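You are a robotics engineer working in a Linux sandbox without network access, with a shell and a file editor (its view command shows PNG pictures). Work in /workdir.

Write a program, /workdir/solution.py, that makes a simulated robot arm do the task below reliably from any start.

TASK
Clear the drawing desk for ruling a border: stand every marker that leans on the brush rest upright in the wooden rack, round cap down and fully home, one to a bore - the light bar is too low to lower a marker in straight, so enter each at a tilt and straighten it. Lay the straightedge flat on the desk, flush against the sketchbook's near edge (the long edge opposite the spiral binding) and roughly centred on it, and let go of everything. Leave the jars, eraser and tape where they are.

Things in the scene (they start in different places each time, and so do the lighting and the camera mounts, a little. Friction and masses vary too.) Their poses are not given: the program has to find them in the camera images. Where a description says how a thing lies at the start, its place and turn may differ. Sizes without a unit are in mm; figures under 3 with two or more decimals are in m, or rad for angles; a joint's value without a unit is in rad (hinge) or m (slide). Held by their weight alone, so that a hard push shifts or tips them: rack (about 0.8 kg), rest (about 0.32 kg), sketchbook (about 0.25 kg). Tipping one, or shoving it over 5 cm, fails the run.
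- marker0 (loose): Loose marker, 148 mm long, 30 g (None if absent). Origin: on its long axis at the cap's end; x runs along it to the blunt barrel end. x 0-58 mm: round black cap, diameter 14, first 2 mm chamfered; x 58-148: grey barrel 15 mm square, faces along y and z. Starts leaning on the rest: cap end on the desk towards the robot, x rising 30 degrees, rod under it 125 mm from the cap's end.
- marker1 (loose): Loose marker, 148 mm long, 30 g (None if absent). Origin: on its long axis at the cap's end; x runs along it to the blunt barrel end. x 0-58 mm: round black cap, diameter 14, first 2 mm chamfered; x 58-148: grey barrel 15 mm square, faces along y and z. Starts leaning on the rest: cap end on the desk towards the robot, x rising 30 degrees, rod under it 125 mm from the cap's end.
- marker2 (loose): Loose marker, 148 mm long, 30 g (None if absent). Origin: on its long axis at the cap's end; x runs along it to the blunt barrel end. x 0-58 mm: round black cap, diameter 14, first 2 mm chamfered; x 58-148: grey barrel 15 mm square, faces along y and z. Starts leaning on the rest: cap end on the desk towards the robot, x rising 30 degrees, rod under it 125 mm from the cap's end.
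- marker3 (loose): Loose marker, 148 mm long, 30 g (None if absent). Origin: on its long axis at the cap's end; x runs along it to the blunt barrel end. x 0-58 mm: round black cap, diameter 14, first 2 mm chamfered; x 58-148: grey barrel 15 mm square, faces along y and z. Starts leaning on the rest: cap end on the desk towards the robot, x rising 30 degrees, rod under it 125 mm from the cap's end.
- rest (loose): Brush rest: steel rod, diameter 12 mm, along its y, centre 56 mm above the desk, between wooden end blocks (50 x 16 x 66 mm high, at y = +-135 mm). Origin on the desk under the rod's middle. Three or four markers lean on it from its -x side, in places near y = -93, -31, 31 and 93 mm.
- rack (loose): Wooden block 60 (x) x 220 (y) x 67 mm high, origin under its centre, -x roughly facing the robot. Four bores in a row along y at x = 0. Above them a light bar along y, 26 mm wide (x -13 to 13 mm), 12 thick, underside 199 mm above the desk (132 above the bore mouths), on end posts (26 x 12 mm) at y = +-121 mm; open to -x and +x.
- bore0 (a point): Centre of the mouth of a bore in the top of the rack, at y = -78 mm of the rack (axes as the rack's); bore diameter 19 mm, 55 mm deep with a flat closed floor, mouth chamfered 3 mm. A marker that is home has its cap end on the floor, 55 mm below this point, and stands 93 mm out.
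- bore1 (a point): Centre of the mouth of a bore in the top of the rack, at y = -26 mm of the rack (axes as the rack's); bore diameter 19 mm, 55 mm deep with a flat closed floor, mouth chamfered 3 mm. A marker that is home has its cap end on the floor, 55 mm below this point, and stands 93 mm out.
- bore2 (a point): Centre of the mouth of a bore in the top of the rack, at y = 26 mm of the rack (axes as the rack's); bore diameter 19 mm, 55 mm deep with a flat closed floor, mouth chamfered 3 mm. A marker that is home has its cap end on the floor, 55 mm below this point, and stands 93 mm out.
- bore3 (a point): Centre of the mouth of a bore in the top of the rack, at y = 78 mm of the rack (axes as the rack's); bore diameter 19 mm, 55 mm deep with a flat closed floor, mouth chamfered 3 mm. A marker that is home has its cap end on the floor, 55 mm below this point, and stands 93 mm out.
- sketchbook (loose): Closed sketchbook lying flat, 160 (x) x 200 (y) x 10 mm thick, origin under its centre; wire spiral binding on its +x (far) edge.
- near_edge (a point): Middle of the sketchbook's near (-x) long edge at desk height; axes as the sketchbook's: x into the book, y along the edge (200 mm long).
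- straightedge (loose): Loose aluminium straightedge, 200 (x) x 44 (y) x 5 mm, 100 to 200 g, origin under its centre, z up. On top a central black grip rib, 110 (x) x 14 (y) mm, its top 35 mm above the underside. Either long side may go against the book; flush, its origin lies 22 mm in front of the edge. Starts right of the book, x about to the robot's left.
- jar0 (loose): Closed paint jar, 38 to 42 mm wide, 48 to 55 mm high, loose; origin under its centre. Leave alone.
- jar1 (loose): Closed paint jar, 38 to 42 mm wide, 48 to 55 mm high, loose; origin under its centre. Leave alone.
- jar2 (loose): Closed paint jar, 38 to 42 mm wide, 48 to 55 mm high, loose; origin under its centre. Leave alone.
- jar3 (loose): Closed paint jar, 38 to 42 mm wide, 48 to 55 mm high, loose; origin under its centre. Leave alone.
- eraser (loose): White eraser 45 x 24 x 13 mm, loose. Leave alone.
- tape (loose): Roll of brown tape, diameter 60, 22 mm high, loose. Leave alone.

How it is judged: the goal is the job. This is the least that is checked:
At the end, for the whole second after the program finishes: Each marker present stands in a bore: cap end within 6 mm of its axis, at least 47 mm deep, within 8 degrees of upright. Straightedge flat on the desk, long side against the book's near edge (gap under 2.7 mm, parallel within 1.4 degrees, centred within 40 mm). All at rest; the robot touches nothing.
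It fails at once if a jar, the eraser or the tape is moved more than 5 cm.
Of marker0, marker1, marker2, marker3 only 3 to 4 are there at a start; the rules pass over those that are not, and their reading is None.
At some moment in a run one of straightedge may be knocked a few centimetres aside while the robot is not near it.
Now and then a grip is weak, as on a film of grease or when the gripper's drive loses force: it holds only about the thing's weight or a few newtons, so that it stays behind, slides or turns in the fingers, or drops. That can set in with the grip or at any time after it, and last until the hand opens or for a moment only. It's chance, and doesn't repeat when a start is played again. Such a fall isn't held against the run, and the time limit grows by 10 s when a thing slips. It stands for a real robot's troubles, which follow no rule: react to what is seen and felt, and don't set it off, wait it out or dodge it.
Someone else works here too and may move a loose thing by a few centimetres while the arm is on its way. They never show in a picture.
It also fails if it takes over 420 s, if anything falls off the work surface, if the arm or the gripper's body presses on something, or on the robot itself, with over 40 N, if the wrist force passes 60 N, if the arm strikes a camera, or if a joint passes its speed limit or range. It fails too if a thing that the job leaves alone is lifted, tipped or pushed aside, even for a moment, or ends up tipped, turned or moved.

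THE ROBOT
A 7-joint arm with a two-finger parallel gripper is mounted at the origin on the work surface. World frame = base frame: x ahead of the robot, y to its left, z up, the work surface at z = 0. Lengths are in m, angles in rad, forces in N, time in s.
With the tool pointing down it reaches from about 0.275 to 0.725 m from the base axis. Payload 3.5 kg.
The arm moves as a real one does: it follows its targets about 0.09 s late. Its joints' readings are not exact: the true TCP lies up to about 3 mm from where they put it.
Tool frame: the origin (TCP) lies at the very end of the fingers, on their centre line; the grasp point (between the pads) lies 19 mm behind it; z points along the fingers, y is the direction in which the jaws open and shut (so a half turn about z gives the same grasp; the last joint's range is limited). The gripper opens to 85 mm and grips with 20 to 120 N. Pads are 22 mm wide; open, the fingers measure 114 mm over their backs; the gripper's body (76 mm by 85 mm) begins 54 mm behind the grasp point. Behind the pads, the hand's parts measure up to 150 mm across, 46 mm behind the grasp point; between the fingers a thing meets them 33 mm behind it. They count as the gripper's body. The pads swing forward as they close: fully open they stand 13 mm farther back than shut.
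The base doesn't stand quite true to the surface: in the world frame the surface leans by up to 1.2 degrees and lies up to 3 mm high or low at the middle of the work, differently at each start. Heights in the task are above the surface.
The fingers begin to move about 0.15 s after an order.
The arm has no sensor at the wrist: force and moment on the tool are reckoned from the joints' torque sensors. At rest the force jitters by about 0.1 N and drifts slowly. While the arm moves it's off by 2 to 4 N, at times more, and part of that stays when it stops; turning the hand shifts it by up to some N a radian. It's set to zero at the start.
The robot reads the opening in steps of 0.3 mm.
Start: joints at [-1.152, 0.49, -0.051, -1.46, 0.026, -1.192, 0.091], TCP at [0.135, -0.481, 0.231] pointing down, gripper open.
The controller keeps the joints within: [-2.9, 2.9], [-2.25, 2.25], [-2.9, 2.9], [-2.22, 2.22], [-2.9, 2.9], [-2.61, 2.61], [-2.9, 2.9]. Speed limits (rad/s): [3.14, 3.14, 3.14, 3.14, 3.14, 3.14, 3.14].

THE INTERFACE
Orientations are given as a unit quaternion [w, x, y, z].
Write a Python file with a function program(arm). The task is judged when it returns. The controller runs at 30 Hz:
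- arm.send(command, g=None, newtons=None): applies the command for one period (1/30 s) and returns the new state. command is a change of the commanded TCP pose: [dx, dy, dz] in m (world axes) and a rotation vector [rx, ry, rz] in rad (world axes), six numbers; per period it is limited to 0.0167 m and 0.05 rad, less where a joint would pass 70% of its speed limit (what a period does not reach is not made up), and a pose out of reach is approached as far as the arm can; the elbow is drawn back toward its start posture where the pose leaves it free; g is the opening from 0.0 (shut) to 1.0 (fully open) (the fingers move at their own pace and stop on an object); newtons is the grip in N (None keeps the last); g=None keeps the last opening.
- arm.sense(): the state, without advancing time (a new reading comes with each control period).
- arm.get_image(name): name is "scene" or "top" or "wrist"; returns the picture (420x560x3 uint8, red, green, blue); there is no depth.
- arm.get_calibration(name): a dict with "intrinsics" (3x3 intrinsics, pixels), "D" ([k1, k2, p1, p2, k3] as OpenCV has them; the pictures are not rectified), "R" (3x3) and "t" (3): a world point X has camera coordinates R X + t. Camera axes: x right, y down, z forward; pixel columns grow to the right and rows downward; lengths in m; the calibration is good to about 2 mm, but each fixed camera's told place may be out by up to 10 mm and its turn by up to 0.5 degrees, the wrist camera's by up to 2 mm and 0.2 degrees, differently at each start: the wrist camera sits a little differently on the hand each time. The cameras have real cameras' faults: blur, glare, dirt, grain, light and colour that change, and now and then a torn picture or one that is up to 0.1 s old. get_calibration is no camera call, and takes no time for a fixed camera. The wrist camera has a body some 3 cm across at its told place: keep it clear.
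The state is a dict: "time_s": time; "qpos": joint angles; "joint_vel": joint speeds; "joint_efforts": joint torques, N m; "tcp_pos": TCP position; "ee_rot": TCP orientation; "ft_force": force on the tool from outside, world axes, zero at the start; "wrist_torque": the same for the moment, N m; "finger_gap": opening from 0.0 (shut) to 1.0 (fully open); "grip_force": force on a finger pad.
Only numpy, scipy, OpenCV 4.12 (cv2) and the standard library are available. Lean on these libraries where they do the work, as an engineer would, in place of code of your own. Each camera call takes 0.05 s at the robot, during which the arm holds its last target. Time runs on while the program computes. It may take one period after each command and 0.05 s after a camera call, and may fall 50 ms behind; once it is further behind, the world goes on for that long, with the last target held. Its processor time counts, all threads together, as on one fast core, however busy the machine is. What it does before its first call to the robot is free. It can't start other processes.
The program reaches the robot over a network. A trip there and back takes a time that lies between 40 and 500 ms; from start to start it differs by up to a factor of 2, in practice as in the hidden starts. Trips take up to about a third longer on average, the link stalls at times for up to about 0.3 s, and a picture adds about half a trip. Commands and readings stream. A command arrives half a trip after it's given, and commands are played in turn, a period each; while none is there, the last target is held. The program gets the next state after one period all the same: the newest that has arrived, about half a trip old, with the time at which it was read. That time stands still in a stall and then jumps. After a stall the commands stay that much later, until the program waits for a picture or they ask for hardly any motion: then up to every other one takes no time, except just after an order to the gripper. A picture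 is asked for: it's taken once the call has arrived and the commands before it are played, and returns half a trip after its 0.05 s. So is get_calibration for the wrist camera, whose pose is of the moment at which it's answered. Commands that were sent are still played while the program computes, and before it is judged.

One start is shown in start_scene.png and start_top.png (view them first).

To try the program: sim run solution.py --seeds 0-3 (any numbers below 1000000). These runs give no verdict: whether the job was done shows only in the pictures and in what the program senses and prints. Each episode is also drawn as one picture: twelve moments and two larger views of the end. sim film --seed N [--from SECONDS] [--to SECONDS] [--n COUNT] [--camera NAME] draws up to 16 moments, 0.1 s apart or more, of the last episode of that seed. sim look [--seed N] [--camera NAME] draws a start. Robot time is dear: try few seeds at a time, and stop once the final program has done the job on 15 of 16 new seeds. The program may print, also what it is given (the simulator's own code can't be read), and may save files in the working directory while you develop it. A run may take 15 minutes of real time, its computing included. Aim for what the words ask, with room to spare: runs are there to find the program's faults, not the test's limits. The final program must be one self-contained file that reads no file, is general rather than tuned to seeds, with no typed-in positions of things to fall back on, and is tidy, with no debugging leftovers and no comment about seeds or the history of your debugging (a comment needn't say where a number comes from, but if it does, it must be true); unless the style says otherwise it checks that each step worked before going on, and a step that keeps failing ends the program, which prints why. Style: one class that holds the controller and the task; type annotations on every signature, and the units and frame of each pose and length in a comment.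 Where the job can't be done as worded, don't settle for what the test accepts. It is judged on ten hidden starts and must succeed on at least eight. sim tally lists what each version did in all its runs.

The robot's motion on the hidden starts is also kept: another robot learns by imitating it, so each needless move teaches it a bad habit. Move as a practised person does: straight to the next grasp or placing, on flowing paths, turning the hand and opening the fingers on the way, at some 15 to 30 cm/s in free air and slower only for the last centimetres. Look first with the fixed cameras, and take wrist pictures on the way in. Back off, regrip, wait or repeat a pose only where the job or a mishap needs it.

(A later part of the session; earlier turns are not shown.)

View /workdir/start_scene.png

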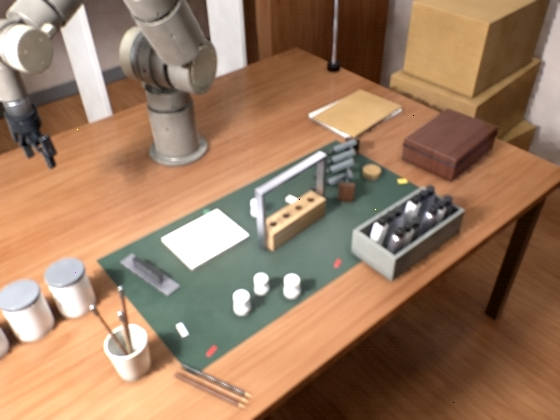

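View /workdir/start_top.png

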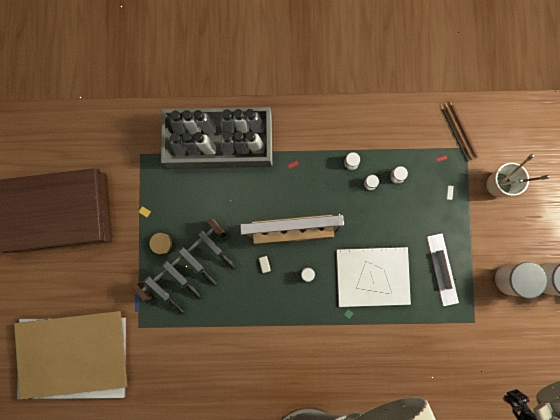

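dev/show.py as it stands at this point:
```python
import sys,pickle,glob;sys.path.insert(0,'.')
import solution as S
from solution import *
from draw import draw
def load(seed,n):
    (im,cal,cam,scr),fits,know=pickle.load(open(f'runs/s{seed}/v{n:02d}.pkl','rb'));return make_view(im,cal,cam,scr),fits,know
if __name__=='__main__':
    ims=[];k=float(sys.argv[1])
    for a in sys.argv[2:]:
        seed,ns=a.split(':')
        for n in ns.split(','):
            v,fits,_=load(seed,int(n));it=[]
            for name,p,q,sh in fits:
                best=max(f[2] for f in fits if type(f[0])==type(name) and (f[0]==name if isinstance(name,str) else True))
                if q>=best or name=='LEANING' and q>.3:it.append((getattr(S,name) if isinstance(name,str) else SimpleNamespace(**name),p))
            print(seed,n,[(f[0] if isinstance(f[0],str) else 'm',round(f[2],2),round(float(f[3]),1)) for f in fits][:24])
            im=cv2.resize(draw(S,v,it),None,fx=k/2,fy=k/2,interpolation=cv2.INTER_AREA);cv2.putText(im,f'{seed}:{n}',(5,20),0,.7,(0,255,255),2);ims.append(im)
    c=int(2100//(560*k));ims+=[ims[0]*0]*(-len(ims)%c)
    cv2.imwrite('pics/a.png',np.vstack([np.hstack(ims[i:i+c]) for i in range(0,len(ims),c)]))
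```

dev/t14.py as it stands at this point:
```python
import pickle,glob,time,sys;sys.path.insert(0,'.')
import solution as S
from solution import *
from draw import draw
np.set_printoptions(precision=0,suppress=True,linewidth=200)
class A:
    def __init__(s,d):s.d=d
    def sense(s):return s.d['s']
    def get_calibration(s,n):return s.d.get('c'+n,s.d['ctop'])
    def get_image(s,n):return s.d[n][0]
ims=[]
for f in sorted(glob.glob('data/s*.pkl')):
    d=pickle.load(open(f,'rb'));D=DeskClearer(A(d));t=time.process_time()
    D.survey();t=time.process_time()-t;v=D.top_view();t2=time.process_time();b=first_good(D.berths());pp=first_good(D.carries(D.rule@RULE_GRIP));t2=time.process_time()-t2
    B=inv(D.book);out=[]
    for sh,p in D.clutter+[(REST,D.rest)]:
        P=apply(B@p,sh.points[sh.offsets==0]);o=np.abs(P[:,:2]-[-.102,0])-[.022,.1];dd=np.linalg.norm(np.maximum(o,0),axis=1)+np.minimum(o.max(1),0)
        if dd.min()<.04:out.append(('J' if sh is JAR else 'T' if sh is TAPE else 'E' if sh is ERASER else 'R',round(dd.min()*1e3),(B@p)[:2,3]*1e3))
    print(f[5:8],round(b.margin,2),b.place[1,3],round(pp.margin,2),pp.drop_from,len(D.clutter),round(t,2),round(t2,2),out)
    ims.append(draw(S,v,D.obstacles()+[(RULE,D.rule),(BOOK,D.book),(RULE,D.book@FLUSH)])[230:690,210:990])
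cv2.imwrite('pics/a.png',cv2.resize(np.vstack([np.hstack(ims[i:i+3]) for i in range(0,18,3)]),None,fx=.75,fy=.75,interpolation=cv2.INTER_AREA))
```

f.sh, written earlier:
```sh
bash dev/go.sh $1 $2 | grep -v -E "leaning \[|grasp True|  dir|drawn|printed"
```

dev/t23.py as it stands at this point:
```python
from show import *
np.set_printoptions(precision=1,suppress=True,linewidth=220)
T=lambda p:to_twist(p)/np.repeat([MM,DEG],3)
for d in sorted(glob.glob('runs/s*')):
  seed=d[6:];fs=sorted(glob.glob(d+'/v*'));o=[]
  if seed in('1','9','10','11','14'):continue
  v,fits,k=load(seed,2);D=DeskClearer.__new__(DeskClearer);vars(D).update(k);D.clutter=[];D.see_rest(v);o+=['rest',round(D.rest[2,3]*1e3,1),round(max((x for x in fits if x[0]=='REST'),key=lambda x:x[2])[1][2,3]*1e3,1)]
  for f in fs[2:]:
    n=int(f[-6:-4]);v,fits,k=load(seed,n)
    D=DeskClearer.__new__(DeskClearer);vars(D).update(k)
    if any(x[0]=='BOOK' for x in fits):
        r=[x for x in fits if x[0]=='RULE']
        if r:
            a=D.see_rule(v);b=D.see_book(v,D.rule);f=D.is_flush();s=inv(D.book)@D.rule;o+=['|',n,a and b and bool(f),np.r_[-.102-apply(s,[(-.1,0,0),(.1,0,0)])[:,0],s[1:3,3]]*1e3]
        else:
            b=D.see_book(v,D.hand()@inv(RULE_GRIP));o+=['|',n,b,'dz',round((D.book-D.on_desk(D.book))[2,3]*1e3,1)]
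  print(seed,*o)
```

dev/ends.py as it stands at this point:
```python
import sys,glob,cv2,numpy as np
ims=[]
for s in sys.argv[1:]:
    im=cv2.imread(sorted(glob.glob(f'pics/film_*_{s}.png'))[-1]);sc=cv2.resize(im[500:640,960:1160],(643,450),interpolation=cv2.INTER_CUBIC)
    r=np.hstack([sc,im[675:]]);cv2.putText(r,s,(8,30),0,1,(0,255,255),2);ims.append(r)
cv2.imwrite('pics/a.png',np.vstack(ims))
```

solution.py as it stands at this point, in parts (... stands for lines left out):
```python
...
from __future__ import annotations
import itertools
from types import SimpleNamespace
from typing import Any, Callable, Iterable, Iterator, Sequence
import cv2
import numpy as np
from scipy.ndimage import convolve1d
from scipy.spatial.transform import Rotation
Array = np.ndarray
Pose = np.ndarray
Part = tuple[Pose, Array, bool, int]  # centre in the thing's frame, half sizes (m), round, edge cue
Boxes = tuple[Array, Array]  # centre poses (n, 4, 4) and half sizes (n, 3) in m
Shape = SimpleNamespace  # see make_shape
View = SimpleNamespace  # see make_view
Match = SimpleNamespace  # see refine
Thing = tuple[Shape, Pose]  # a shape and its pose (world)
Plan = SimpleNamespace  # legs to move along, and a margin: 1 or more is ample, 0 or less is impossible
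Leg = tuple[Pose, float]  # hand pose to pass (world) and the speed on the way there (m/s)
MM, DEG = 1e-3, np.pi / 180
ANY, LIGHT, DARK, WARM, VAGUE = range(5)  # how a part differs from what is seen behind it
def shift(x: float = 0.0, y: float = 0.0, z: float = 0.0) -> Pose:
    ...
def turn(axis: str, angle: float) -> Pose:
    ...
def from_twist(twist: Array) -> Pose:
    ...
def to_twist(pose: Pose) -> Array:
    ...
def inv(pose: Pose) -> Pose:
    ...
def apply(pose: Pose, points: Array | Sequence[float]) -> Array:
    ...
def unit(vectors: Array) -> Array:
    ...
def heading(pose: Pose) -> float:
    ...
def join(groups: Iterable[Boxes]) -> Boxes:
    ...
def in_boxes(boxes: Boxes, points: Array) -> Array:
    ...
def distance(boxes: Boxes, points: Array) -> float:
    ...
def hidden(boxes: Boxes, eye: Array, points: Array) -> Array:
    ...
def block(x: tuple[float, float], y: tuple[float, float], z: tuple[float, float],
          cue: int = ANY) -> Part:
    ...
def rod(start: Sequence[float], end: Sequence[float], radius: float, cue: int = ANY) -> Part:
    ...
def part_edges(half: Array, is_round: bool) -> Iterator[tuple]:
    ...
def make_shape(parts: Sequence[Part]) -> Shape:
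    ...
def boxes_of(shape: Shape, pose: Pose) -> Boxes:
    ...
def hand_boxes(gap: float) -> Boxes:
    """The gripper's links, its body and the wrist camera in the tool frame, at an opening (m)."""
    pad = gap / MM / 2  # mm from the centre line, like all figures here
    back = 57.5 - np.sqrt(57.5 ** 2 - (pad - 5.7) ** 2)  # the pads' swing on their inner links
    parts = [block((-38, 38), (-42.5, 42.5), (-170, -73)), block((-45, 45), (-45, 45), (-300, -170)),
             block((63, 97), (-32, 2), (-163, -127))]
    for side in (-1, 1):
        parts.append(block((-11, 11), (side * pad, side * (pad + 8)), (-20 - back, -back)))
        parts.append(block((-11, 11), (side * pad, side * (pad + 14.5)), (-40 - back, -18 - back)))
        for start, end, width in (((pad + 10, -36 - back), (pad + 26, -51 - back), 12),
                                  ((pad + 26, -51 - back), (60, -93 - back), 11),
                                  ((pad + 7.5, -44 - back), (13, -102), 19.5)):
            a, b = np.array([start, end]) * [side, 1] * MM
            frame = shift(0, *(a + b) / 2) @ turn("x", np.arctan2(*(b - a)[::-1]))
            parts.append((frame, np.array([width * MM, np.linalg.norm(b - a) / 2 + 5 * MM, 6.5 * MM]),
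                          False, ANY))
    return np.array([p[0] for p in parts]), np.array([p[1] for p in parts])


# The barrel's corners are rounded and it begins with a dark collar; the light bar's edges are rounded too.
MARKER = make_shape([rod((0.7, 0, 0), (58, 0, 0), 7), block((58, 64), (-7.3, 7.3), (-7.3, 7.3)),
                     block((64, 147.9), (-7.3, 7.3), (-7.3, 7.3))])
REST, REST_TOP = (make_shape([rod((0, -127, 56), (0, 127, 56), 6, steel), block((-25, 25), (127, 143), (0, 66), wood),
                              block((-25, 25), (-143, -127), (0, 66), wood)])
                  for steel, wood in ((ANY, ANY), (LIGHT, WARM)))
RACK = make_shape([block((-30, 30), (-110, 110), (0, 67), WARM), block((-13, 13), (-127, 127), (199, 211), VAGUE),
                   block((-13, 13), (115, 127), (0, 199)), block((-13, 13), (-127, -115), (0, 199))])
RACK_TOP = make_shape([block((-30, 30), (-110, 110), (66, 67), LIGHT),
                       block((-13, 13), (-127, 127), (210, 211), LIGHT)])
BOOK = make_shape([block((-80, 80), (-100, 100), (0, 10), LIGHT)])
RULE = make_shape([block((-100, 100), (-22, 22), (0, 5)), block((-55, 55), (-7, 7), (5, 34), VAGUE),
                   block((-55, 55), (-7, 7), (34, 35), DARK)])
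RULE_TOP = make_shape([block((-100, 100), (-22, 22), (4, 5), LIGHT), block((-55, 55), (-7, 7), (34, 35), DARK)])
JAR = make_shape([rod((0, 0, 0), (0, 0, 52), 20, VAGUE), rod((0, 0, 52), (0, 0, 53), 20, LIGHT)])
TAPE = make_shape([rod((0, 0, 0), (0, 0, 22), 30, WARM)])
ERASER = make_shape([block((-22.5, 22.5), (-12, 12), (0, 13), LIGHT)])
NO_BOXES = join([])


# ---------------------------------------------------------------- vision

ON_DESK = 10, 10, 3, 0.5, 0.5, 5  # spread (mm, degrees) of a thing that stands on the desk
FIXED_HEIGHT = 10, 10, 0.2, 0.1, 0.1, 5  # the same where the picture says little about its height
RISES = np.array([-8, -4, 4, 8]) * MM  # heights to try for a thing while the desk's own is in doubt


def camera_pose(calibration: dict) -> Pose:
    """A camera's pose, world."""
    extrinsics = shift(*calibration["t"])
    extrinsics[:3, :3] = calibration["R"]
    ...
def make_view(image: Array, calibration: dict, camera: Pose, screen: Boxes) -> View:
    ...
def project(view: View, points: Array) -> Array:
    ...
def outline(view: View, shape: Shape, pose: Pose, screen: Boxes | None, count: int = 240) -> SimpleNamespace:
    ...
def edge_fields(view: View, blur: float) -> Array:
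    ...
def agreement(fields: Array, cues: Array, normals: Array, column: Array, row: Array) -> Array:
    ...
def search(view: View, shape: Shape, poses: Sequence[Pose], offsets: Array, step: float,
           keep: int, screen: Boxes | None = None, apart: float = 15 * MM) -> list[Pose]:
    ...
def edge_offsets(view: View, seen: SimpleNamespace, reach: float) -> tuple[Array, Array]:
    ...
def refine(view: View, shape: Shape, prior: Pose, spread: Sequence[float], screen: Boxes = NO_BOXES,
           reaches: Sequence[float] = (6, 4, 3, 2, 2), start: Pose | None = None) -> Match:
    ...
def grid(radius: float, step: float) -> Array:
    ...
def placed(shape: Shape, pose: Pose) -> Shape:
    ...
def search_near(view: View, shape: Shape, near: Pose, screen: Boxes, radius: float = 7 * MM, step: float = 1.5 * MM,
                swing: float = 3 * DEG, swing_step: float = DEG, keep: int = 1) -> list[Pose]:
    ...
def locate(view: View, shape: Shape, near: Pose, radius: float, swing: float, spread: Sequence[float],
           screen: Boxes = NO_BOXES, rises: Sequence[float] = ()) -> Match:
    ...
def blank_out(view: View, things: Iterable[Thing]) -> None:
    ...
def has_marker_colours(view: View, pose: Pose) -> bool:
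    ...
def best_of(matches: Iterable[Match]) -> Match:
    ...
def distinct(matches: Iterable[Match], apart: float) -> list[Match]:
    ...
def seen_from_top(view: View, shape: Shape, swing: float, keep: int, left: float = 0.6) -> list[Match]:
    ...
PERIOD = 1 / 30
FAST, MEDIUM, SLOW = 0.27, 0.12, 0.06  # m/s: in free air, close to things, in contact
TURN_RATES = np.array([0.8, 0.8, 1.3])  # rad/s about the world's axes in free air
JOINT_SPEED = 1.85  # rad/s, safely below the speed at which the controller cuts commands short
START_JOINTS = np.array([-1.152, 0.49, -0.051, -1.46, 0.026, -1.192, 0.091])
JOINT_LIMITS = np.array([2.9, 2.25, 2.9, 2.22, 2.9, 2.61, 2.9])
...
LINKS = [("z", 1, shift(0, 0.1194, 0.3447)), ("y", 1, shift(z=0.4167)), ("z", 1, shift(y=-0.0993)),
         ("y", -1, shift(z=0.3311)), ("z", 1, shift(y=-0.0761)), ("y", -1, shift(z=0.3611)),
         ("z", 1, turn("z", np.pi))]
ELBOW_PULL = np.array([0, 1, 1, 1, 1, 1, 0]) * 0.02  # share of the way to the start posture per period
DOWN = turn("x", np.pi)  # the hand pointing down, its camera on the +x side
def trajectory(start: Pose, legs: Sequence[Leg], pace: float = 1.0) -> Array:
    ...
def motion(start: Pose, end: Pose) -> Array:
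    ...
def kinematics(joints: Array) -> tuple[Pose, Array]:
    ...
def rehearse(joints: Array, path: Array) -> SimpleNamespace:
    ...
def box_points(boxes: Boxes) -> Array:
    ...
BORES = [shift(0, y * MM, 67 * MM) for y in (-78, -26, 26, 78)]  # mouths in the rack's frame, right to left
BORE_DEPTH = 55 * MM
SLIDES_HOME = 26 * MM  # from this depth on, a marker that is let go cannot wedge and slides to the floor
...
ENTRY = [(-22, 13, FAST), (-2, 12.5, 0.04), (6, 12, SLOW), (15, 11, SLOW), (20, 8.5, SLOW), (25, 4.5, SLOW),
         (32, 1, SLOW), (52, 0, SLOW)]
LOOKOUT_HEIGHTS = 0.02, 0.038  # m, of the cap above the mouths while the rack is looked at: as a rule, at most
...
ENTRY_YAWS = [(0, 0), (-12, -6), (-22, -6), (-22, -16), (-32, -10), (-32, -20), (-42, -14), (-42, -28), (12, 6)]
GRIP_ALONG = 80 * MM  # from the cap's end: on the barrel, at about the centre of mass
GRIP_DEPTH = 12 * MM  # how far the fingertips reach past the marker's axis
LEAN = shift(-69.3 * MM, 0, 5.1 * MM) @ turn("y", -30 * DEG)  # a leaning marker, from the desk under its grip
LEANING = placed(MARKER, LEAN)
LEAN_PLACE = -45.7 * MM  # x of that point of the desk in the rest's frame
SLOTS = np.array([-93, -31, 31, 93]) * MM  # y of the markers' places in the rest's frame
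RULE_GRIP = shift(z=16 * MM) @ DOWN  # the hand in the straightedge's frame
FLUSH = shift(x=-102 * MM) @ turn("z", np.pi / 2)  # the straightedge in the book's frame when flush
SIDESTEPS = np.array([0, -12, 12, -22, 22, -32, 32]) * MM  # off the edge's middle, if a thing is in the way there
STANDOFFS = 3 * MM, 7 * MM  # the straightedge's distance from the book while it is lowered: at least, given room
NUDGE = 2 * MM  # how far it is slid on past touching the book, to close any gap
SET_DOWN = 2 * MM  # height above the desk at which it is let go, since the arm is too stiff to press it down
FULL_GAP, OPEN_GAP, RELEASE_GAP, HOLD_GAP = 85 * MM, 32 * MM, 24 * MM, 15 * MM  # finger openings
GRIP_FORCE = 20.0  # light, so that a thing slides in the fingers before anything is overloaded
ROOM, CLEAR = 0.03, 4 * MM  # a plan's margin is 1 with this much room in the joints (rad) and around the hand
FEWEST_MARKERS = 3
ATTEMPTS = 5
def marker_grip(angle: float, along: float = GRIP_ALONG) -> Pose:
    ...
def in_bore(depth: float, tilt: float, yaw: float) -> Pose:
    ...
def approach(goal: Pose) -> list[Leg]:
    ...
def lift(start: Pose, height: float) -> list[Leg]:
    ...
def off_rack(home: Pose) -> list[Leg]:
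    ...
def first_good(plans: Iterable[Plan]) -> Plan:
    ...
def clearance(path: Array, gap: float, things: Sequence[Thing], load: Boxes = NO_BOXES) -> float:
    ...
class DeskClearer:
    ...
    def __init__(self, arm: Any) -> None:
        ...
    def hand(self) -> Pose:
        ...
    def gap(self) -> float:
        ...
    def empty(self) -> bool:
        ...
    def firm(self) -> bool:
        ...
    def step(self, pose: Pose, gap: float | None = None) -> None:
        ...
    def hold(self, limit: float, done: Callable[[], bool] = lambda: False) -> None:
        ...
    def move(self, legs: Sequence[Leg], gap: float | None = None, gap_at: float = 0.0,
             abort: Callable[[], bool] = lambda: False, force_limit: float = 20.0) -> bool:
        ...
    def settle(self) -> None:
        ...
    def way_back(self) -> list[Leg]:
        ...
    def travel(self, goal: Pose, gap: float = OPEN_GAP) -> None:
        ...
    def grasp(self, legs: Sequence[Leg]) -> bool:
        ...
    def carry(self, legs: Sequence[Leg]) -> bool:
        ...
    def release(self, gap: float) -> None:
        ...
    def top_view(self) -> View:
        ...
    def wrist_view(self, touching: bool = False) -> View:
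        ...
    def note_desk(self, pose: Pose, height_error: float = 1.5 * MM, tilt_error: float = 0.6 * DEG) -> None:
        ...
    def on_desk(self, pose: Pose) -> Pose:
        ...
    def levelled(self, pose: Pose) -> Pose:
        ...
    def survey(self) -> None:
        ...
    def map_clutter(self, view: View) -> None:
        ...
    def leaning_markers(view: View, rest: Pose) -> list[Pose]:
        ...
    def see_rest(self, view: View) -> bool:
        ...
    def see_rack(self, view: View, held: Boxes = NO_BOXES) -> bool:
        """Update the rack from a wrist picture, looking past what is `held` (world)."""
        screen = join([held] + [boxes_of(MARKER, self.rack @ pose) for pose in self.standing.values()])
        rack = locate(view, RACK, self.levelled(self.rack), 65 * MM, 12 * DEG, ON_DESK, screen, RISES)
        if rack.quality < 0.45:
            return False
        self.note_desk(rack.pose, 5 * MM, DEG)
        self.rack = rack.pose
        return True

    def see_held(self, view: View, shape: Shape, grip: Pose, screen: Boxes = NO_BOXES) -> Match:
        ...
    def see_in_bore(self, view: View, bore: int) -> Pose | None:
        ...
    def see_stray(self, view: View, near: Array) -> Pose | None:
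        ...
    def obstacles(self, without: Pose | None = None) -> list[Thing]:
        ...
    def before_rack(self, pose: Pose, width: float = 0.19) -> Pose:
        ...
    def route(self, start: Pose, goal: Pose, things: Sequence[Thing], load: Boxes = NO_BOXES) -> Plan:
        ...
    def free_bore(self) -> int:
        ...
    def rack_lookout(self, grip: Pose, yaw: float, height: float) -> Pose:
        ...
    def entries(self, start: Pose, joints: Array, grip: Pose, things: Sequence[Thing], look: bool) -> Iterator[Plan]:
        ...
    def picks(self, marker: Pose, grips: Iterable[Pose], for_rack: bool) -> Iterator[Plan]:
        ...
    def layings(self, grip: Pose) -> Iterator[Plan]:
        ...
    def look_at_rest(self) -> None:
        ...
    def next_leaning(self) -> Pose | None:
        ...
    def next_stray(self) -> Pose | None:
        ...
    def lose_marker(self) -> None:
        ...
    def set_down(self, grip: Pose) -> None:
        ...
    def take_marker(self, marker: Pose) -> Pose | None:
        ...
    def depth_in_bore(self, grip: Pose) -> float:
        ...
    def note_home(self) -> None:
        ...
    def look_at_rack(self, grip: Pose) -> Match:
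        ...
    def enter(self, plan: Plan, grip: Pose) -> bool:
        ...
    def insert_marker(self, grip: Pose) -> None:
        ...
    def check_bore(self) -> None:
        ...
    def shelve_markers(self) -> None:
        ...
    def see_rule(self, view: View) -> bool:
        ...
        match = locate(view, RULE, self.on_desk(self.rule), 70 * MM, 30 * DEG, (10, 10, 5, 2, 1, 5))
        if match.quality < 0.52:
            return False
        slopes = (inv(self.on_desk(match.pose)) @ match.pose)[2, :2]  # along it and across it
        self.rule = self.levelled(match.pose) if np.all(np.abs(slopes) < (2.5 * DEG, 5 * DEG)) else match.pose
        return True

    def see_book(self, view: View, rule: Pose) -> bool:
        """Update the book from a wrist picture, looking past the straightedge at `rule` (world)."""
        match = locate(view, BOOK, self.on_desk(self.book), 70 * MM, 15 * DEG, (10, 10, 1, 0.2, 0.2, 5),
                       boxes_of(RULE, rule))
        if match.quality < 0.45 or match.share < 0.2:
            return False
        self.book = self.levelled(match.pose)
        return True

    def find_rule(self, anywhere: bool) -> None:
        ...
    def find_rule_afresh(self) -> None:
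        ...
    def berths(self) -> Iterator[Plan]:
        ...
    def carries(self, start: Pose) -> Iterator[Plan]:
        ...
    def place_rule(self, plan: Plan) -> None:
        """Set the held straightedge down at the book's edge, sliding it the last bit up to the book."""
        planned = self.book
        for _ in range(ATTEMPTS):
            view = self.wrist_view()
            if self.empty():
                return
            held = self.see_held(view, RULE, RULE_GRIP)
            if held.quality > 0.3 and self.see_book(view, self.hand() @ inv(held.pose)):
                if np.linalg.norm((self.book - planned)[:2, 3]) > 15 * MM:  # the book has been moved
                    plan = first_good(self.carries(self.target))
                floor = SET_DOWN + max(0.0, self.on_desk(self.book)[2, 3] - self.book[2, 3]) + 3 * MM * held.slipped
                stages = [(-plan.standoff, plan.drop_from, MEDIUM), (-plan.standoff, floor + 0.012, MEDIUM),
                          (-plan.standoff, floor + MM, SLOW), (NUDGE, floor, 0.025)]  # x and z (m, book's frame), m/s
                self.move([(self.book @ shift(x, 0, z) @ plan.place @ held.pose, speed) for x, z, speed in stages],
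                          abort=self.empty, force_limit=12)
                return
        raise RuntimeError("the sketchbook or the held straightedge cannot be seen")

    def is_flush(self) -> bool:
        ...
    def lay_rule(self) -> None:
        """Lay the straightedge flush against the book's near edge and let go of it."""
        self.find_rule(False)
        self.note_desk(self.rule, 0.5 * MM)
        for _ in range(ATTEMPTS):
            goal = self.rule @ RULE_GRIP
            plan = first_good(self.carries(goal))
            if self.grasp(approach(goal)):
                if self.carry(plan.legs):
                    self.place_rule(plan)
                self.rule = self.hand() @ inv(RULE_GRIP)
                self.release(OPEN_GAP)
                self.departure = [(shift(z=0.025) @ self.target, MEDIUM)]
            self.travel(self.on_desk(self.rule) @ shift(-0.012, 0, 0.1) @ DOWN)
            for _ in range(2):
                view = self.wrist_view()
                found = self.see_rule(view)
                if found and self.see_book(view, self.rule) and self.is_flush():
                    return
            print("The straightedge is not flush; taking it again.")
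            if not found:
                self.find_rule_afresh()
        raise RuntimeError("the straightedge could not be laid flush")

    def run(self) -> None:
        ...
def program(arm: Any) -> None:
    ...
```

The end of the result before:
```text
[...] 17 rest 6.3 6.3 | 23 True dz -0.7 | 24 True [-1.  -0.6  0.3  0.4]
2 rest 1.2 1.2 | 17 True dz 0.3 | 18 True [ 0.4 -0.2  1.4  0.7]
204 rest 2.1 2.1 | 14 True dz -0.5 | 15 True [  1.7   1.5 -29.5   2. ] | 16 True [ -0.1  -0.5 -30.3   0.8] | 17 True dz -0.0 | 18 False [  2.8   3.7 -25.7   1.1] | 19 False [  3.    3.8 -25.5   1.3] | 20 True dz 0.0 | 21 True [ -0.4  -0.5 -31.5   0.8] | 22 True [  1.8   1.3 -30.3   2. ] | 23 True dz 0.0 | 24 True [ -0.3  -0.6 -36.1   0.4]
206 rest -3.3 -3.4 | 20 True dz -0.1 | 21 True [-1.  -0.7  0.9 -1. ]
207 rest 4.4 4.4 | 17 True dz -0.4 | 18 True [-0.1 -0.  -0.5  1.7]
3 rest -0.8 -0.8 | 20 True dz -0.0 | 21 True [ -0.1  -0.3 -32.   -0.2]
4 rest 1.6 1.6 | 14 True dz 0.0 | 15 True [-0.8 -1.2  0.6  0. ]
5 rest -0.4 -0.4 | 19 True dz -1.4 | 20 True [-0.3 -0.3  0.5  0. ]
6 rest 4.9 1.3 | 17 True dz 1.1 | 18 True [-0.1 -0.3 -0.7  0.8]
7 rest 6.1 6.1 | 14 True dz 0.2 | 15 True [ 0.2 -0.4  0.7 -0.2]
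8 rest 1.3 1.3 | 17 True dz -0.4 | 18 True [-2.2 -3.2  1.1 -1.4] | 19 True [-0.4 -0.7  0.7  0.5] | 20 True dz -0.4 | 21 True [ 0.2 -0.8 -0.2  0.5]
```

```bash
cd /workdir && export OMP_NUM_THREADS=1 OPENBLAS_NUM_THREADS=1; bash dev/f.sh 206 | cut -c1-170; bash dev/f.sh 204 | cut -c1-170
```

```text
seed 206: ran (55.21 s, 4.38 s of it while the program computed)
  peaks (forces smoothed over 0.04 s; joint_speed as a share of its limit): {'wrist_N': 6.31, 'joint_speed': 0.56}; upsets: ['rack was moved 22 mm at 9.6 s']
      13.3 v4 held  [-0.8  0.6 -0.1  0.  -0.1  0. ] [0.42 0.4  0.41 0.44 0.41 0.29]
      13.3 v4 rack True [-6.1 14.1  6.  -0.  -0.8 -0.2] [0.51 0.55 0.38 0.48 0.51 0.69 0.18]
      16.8 v5 held  [ 0.5  0.  -0.1  0.  -0.1 -0. ] [0.52 0.51]
      17.0 v5 enter True cap [0.2 0.5 1.5] F [-1. -2. -1.] [2. 0. 2.] end [  1.5   0.1 -43.4] [ 0. -0.  0.] yaw -12
      24.2 v7 held  [0.9 0.7 0.3 0.1 0.1 0.1] [0.5 0.5]
      24.2 v7 rack True [ 1.   0.2  1.1 -0.2 -0.3 -0.1] [0.66 0.33 0.46 0.64 0.66 0.63 0.65]
      27.8 v8 held  [ 0.1  0.1  0.3 -0.  -0.2 -0. ] [0.59 0.6 ]
      28.0 v8 enter True cap [0.2 0.9 2. ] F [-1. -2. -1.] [1. 1. 2.] end [ -0.6  -0.5 -40.7] [-1. -2. -0.] yaw 0
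      35.3 v10 held  [-0.3  0.2  0.2 -0.  -0.2  0. ] [0.53 0.53]
      35.3 v10 rack True [-2.  -0.2 -2.4  0.1  0.2  0.1] [0.62 0.2  0.62 0.62 0.61 0.37 0.61]
      38.7 v11 held  [ 0.9  0.1  0.3 -0.1 -0.4 -0.1] [0.56 0.56]
      38.9 v11 enter True cap [0.  0.3 1.5] F [ 0. -0. -0.] [5. 2. 5.] end [ -0.3  -0.3 -42.1] [ 1.  0. -0.] yaw 0
      45.4 v13 move False dF [1.2 1.2 4.4] gap 13.8
    The grip has gone weak; taking hold again.
      50.4 v14 held  [ 0.3  0.2  0.3 -0.  -0.6  0.1] [0.85 0.85]
      53.6 v15 flush True [ 0.1  1.1  0.4 -0.3] [0.83 0.55 0.57 0.82 0.56 0.71]
    Done: 3 markers are home and the straightedge lies against the sketchbook.
      53.6 v15 DONE track [0.3 0.2 0.2] [0.5 0.7 0.4]
1 run
seed 204: ran (51.7 s, 4.08 s of it while the program computed)
  peaks (forces smoothed over 0.04 s; joint_speed as a share of its limit): {'wrist_N': 7.77, 'joint_speed': 0.54}
      12.6 v4 held  [ 1.4  1.   0.1  0.1 -0.1  0.1] [0.55 0.56]
      12.6 v4 rack True [ 0.5 -4.6  4.2 -0.1 -0.2 -0.3] [0.75 0.32 0.56 0.57 0.68 0.68 0.5 ]
      16.0 v5 held  [ 0.4 -0.1 -0.2  0.1  0.1  0.1] [0.67 0.67]
      16.2 v5 enter True cap [ 0.1 -0.   2.1] F [-1. -1. -1.] [2. 1. 1.] end [  0.9  -0.4 -45.9] [ 1. -0.  1.] yaw -12
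      23.3 v7 held  [ 1.1  0.6  0.1  0.  -0.3  0.1] [0.6  0.61]
      23.3 v7 rack True [ 0.2 -0.4 -0.2  0.2 -0.1  0.2] [0.68 0.37 0.57 0.67 0.68 0.49 0.68]
      26.7 v8 held  [-0.2  0.   0.  -0.  -0.2  0. ] [0.63 0.63]
      26.9 v8 enter True cap [ 0.1 -0.1  0.7] F [-1. -3. -0.] [4. 0. 4.] end [ -0.1   0.1 -47.5] [ 0. -1.  1.] yaw 0
      33.8 v10 held  [ 1.1  0.3  0.   0.  -0.3  0.1] [0.59 0.61]
      33.8 v10 rack True [ 0.7  0.9  0.5  0.3  0.  -0. ] [0.67 0.26 0.57 0.67 0.69 0.68 0.67]
      37.1 v11 held  [-0.1 -0.   0.  -0.  -0.2  0. ] [0.63 0.64]
      37.4 v11 enter True cap [0.2 0.4 2.8] F [-1. -2.  0.] [2. 2. 2.] end [  0.2   0.2 -44.8] [0. 1. 1.] yaw 0
       low margin carries berths 0.49
      45.9 v13 move True dF [ 3.2  4.  16.7] gap 13.5
      46.6 v14 held  [ 0.3  0.3 -0.6 -0.   0.1 -0. ] [0.8 0.8]
      50.1 v15 flush True [  1.9   1.3 -30.4   0.3] [0.86 0.56 0.39 0.79 0.36 0.65]
    Done: 3 markers are home and the straightedge lies against the sketchbook.
      50.1 v15 DONE track [ 0.1  0.1 -0.1] [0.3 0.4 0.5]
1 run
```

```bash
cd /workdir && export OMP_NUM_THREADS=1 OPENBLAS_NUM_THREADS=1; python3 - <<'E'
import sys,glob;sys.path.insert(0,'dev')
from show import *
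ims=[]
for s,n in ((204,15),(206,15)):
    v,fits,k=load(s,n);print([(f[0],round(f[2],2),f[1][:3,3].round(4)) for f in fits if f[0]=='BOOK'],k['book'][:3,3].round(4))
    it=[(getattr(S,nm),max((f for f in fits if f[0]==nm),key=lambda f:f[2])[1]) for nm in('RULE','BOOK')]
    ims.append(cv2.resize(draw(S,v,it)[40:260,520:740],None,fx=2.7,fy=2.7,interpolation=cv2.INTER_CUBIC))
    im=cv2.imread(sorted(glob.glob(f'pics/film_*_{s}.png'),key=lambda p:int(p.split('_')[1]))[-1]);ims.append(cv2.resize(im[695:815,280:400],(594,594),interpolation=cv2.INTER_CUBIC))
cv2.imwrite('pics/a.png',np.vstack([np.hstack(ims[:2]),np.hstack(ims[2:])]))
E
```

View /workdir/pics/a.png

```text
[('BOOK', 0.79, array([ 0.6302, -0.0963,  0.0028])), ('BOOK', 0.36, array([ 0.5847, -0.1277,  0.0025])), ('BOOK', 0.65, array([ 0.6256, -0.0954,  0.0045]))] [ 0.6259 -0.0955  0.002 ]
[('BOOK', 0.82, array([ 0.4893, -0.2302, -0.0019])), ('BOOK', 0.56, array([ 0.4442, -0.2271, -0.0027])), ('BOOK', 0.71, array([ 0.4854, -0.2299, -0.0015]))] [ 0.4855 -0.2293 -0.0024]
```

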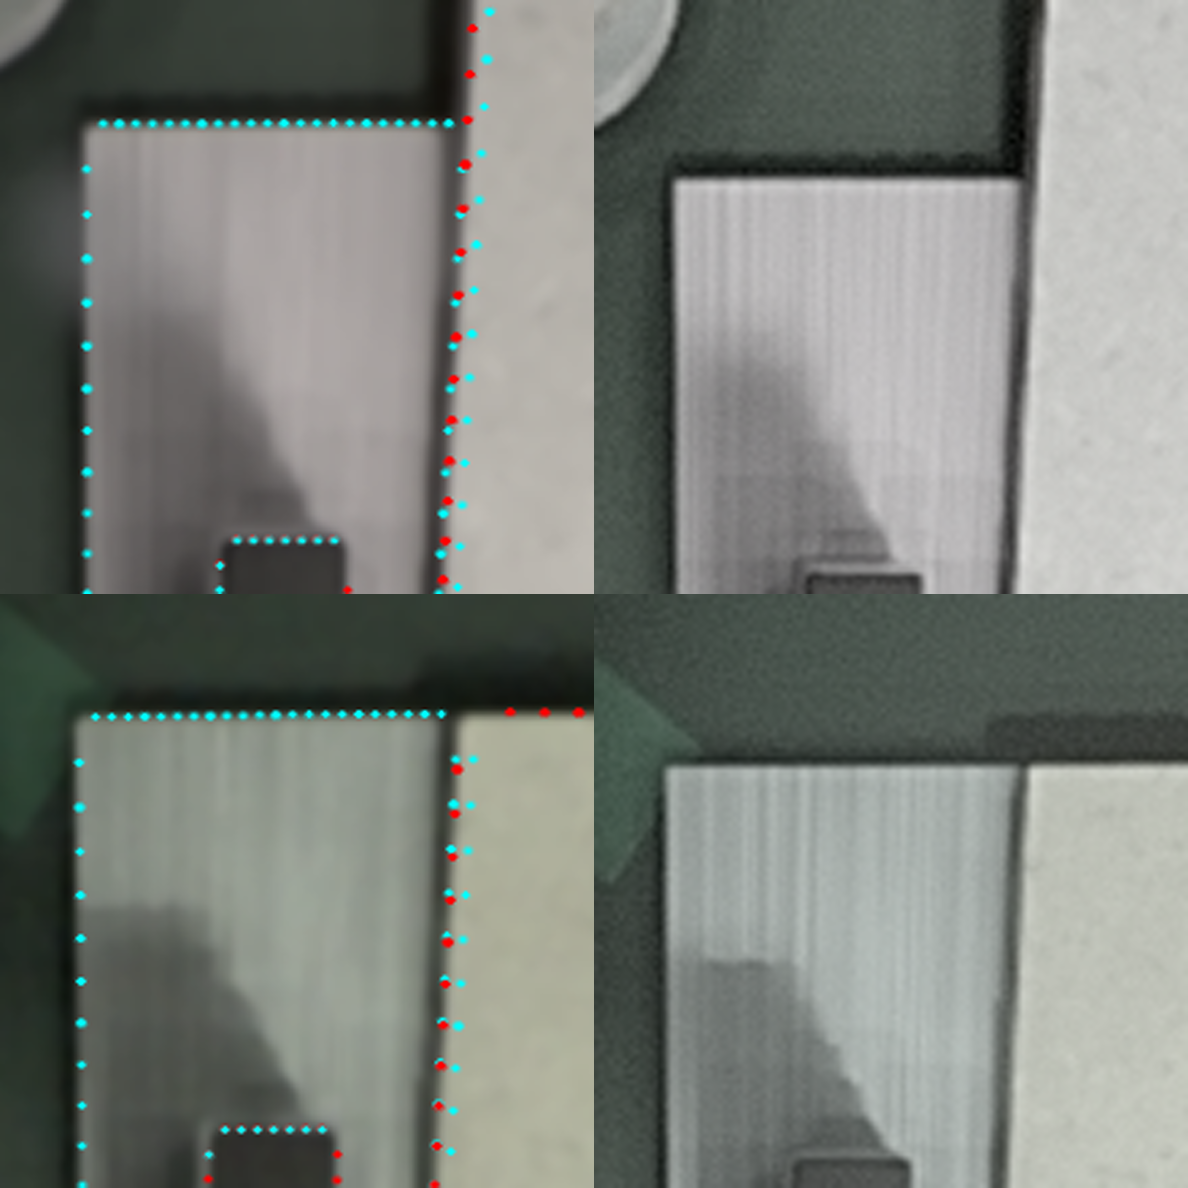

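```bash
cd /workdir && export OMP_NUM_THREADS=1 OPENBLAS_NUM_THREADS=1; cat > dev/e42.py <<'E'
exec(open('dev/ed.py').read())
rep("BOOK = make_shape([block((-80, 80), (-100, 100), (0, 10), LIGHT)])","""# The book's sides look light or dark as the light falls, so its bright outline is taken to reach halfway down.
BOOK = make_shape([block((-80, 80), (-100, 100), (5, 10), LIGHT), block((-80, 80), (-100, 100), (0, 5), VAGUE)])""")
rep("RISES = np.array([-8, -4, 4, 8]) * MM  # heights to try for a thing while the desk's own is in doubt","RISES = np.array([-3, 3, -6, 6, -9, 9, 12]) * MM  # heights to try for a thing while the desk's own is in doubt")
rep("        rack = locate(view, RACK, self.levelled(self.rack), 65 * MM, 12 * DEG, ON_DESK, screen, RISES)","        rises = RISES[:2] if self.standing else RISES\n        rack = locate(view, RACK, self.levelled(self.rack), 65 * MM, 12 * DEG, ON_DESK, screen, rises)")
save()
E
python3 dev/e42.py; awk 'length>120{print NR": "length}' solution.py; python3 dev/t23.py | cut -c1-150; python3 dev/t14.py | cut -c1-100
```

```text
0 rest 6.5 -1.9
100 rest 1.2 1.3 | 19 True dz -0.6 | 20 True [-1.   0.3  1.   0.9]
101 rest -3.1 -3.1 | 17 True dz 0.1 | 18 True [-0.2  0.   0.5 -0.7]
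102 rest -1.5 -1.5 | 14 True dz -0.6 | 15 False [ 2.   2.1  0.6 -0.3]
12 rest -1.8 -1.7 | 17 True dz -0.5 | 18 True [  0.2   0.2 -30.7  -0.3]
13 rest 3.2 3.1 | 17 True dz -0.6 | 18 True [-0.1 -0.1  0.6  1.9]
15 rest 1.5 1.6 | 21 False [ 53.9   4.9 -35.1  -2.6] | 22 False [ 56.    7.3 -35.3  -2.6] | 23 False [ 58.9  10.5 -33.6  -2.6] | 24 False [ 59.   10.7
16 rest -0.0 3.2 | 21 False [28.8 28.   2.2 39.8] | 22 False [70.7 68.2 60.4  6.6] | 23 False [72.  68.9 72.3  7.8] | 24 False [74.3 71.8 44.8 12. ] |
17 rest 6.3 6.3 | 23 True dz -0.7 | 24 True [-0.7  0.3 -0.   0.7]
2 rest 1.2 1.2 | 17 True dz 0.3 | 18 True [1.1 0.8 1.2 1.2]
204 rest 3.5 3.4 | 14 True dz -1.0 | 15 True [  0.9   0.6 -29.8   1.4]
206 rest -3.2 -3.3 | 14 True dz -0.0 | 15 True [-0.1  0.   0.8 -0.5]
207 rest 4.4 4.4 | 17 True dz -0.4 | 18 True [-0.   0.2 -0.5  1.8]
3 rest -2.3 -0.8 | 20 True dz 0.1 | 21 True [ -0.   -0.2 -32.   -0.1]
4 rest 1.6 1.6 | 14 True dz 0.0 | 15 False [-43.8 -43.9   0.2   2.2]
5 rest -0.4 -0.4 | 19 True dz -1.8 | 20 True [-0.2 -0.2  0.5  0.1]
6 rest 3.5 1.3 | 17 True dz 1.1 | 18 True [ 0.  -0.1 -0.7  0.9]
7 rest 6.1 6.1 | 14 True dz 0.2 | 15 True [ 0.3 -0.2  0.8 -0.1]
8 rest 1.3 1.3 | 17 True dz -0.1 | 18 True [0.9 0.5 0.5 1.2] | 19 True [0.2 0.3 0.5 0.9] | 20 True dz -0.4 | 21 True [ 1.   0.1 -0.3  1. ]
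s00 14.01 0.0 8.91 0.034 5 2.4 0.03 []
s01 8.92 0.0 5.15 0.034 6 1.66 0.03 []
s02 1.74 -0.012 2.29 0.088 5 1.68 0.05 [('J', 10, array([-147.,  119.]))]
s03 0.08 -0.032 1.31 0.034 4 1.5 0.07 [('E', -3, array([-145.,   83.])), ('R', 35, array([-118.,  28
s04 19.3 0.0 3.01 0.034 6 1.56 0.03 []
s05 9.18 0.0 5.78 0.034 7 1.93 0.03 []
s06 7.25 0.0 4.65 0.034 4 1.84 0.02 []
s07 13.17 0.0 8.16 0.034 6 1.79 0.03 []
s08 6.46 0.0 4.32 0.034 6 1.82 0.03 []
s09 5.28 0.0 2.94 0.034 6 1.58 0.03 []
s10 2.62 0.0 1.45 0.034 6 1.88 0.03 [('J', 27, array([-144.,  143.]))]
s11 12.12 0.0 5.09 0.034 7 1.67 0.03 []
s12 1.2 -0.032 2.19 0.088 6 1.79 0.12 [('J', 6, array([-150.,   90.]))]
s13 5.58 0.0 3.13 0.034 6 1.72 0.03 []
s14 10.7 0.0 6.63 0.034 6 1.5 0.03 []
s15 5.54 0.0 3.86 0.034 6 1.7 0.03 []
s16 10.28 0.0 6.09 0.034 6 1.65 0.03 []
s17 2.32 0.0 1.94 0.034 7 1.72 0.03 [('E', 23, array([-118.,  136.]))]
```

```bash
cd /workdir && export OMP_NUM_THREADS=1 OPENBLAS_NUM_THREADS=1; cat > dev/e43.py <<'E'
exec(open('dev/ed.py').read())
between("    def see_book(","        if match.quality < 0.45 or",'''    def see_book(self, view: View, rule: Pose, radius: float) -> bool:
        """Update the book, which lies within `radius` (m) of where it was, from a wrist picture,
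        looking past the straightedge at `rule` (world)."""
        spread = 10, 10, 1, 0.2, 0.2, 5  # too little of it is in the picture to tell its height
        match = locate(view, BOOK, self.on_desk(self.book), radius, 15 * DEG, spread, boxes_of(RULE, rule))
''')
rep("self.see_book(view, self.hand() @ inv(held.pose))","self.see_book(view, self.hand() @ inv(held.pose), 70 * MM)")
rep("self.see_book(view, self.rule) and","self.see_book(view, self.rule, 12 * MM) and")
rep('''            self.travel(self.on_desk(self.rule) @ shift(-0.012, 0, 0.1) @ DOWN)
''','''            above = self.on_desk(self.rule) @ shift(-0.012, 0, 0.1) @ DOWN
            aside = -0.08 - (inv(self.book) @ above @ self.camera)[0, 3]  # m, from the camera to the book's edge
            self.travel(shift(*self.book[:3, 0] * np.clip(aside, -0.04, 0.04)) @ above)  # to look down into the seam
''')
save()
E
python3 dev/e43.py; awk 'length>120{print NR": "length}' solution.py; sed -i 's/D.see_book(v,D.rule)/D.see_book(v,D.rule,.012)/; s/inv(RULE_GRIP));o/inv(RULE_GRIP),.07);o/' dev/t23.py; python3 dev/t23.py | grep -E "^(4|102|8|3) " | cut -c1-150; md5sum solution.py; sim run solution.py --seeds 300-303 | tee dev/final.log | grep -v drawn; sed -i "s/sorted(glob.glob(f'pics\/film_\*_{s}.png'))/sorted(glob.glob(f'pics\/film_*_{s}.png'),key=lambda p:int(p.split('_')[1]))/" dev/ends.py; python3 dev/ends.py 300 301 302 303
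```

View /workdir/pics/a.png

```text
102 rest -1.5 -1.5 | 14 True dz -0.6 | 15 False [ 2.   2.1  0.6 -0.3]
3 rest -2.3 -0.8 | 20 True dz 0.1 | 21 True [ -0.   -0.2 -32.   -0.1]
4 rest 1.6 1.6 | 14 True dz 0.0 | 15 False [-2.3 -2.4 -0.3  2.7]
8 rest 1.3 1.3 | 17 True dz -0.1 | 18 True [0.9 0.5 0.5 1.2] | 19 True [0.2 0.3 0.5 0.9] | 20 True dz -0.4 | 21 True [ 1.   0.1 -0.3  1. ]
73e2d31deccb07e23fbe62daae2f6007  solution.py
seed 300: ran (51.45 s, 4.41 s of it while the program computed)
  peaks (forces smoothed over 0.04 s; joint_speed as a share of its limit): {'wrist_N': 6.58, 'joint_speed': 0.58}; upsets: ['rack was moved 15 mm at 8.0 s']
  printed:
    Done: 3 markers are home and the straightedge lies against the sketchbook.
seed 301: ran (59.84 s, 4.74 s of it while the program computed)
  peaks (forces smoothed over 0.04 s; joint_speed as a share of its limit): {'wrist_N': 7.83, 'joint_speed': 0.55}; upsets: ['rack was moved 23 mm at 7.6 s']
  printed:
    Done: 4 markers are home and the straightedge lies against the sketchbook.
seed 302: ran (64.5 s, 4.78 s of it while the program computed)
  peaks (forces smoothed over 0.04 s; joint_speed as a share of its limit): {'wrist_N': 6.59, 'joint_speed': 0.56}; upsets: ['rack was moved 35 mm at 6.5 s']
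  printed:
    Done: 4 markers are home and the straightedge lies against the sketchbook.
seed 303: ran (63.12 s, 4.22 s of it while the program computed)
  peaks (forces smoothed over 0.04 s; joint_speed as a share of its limit): {'wrist_N': 10.13, 'joint_speed': 0.56}
  printed:
    The grip has gone weak; taking hold again.
    Done: 4 markers are home and the straightedge lies against the sketchbook.
4 run
```

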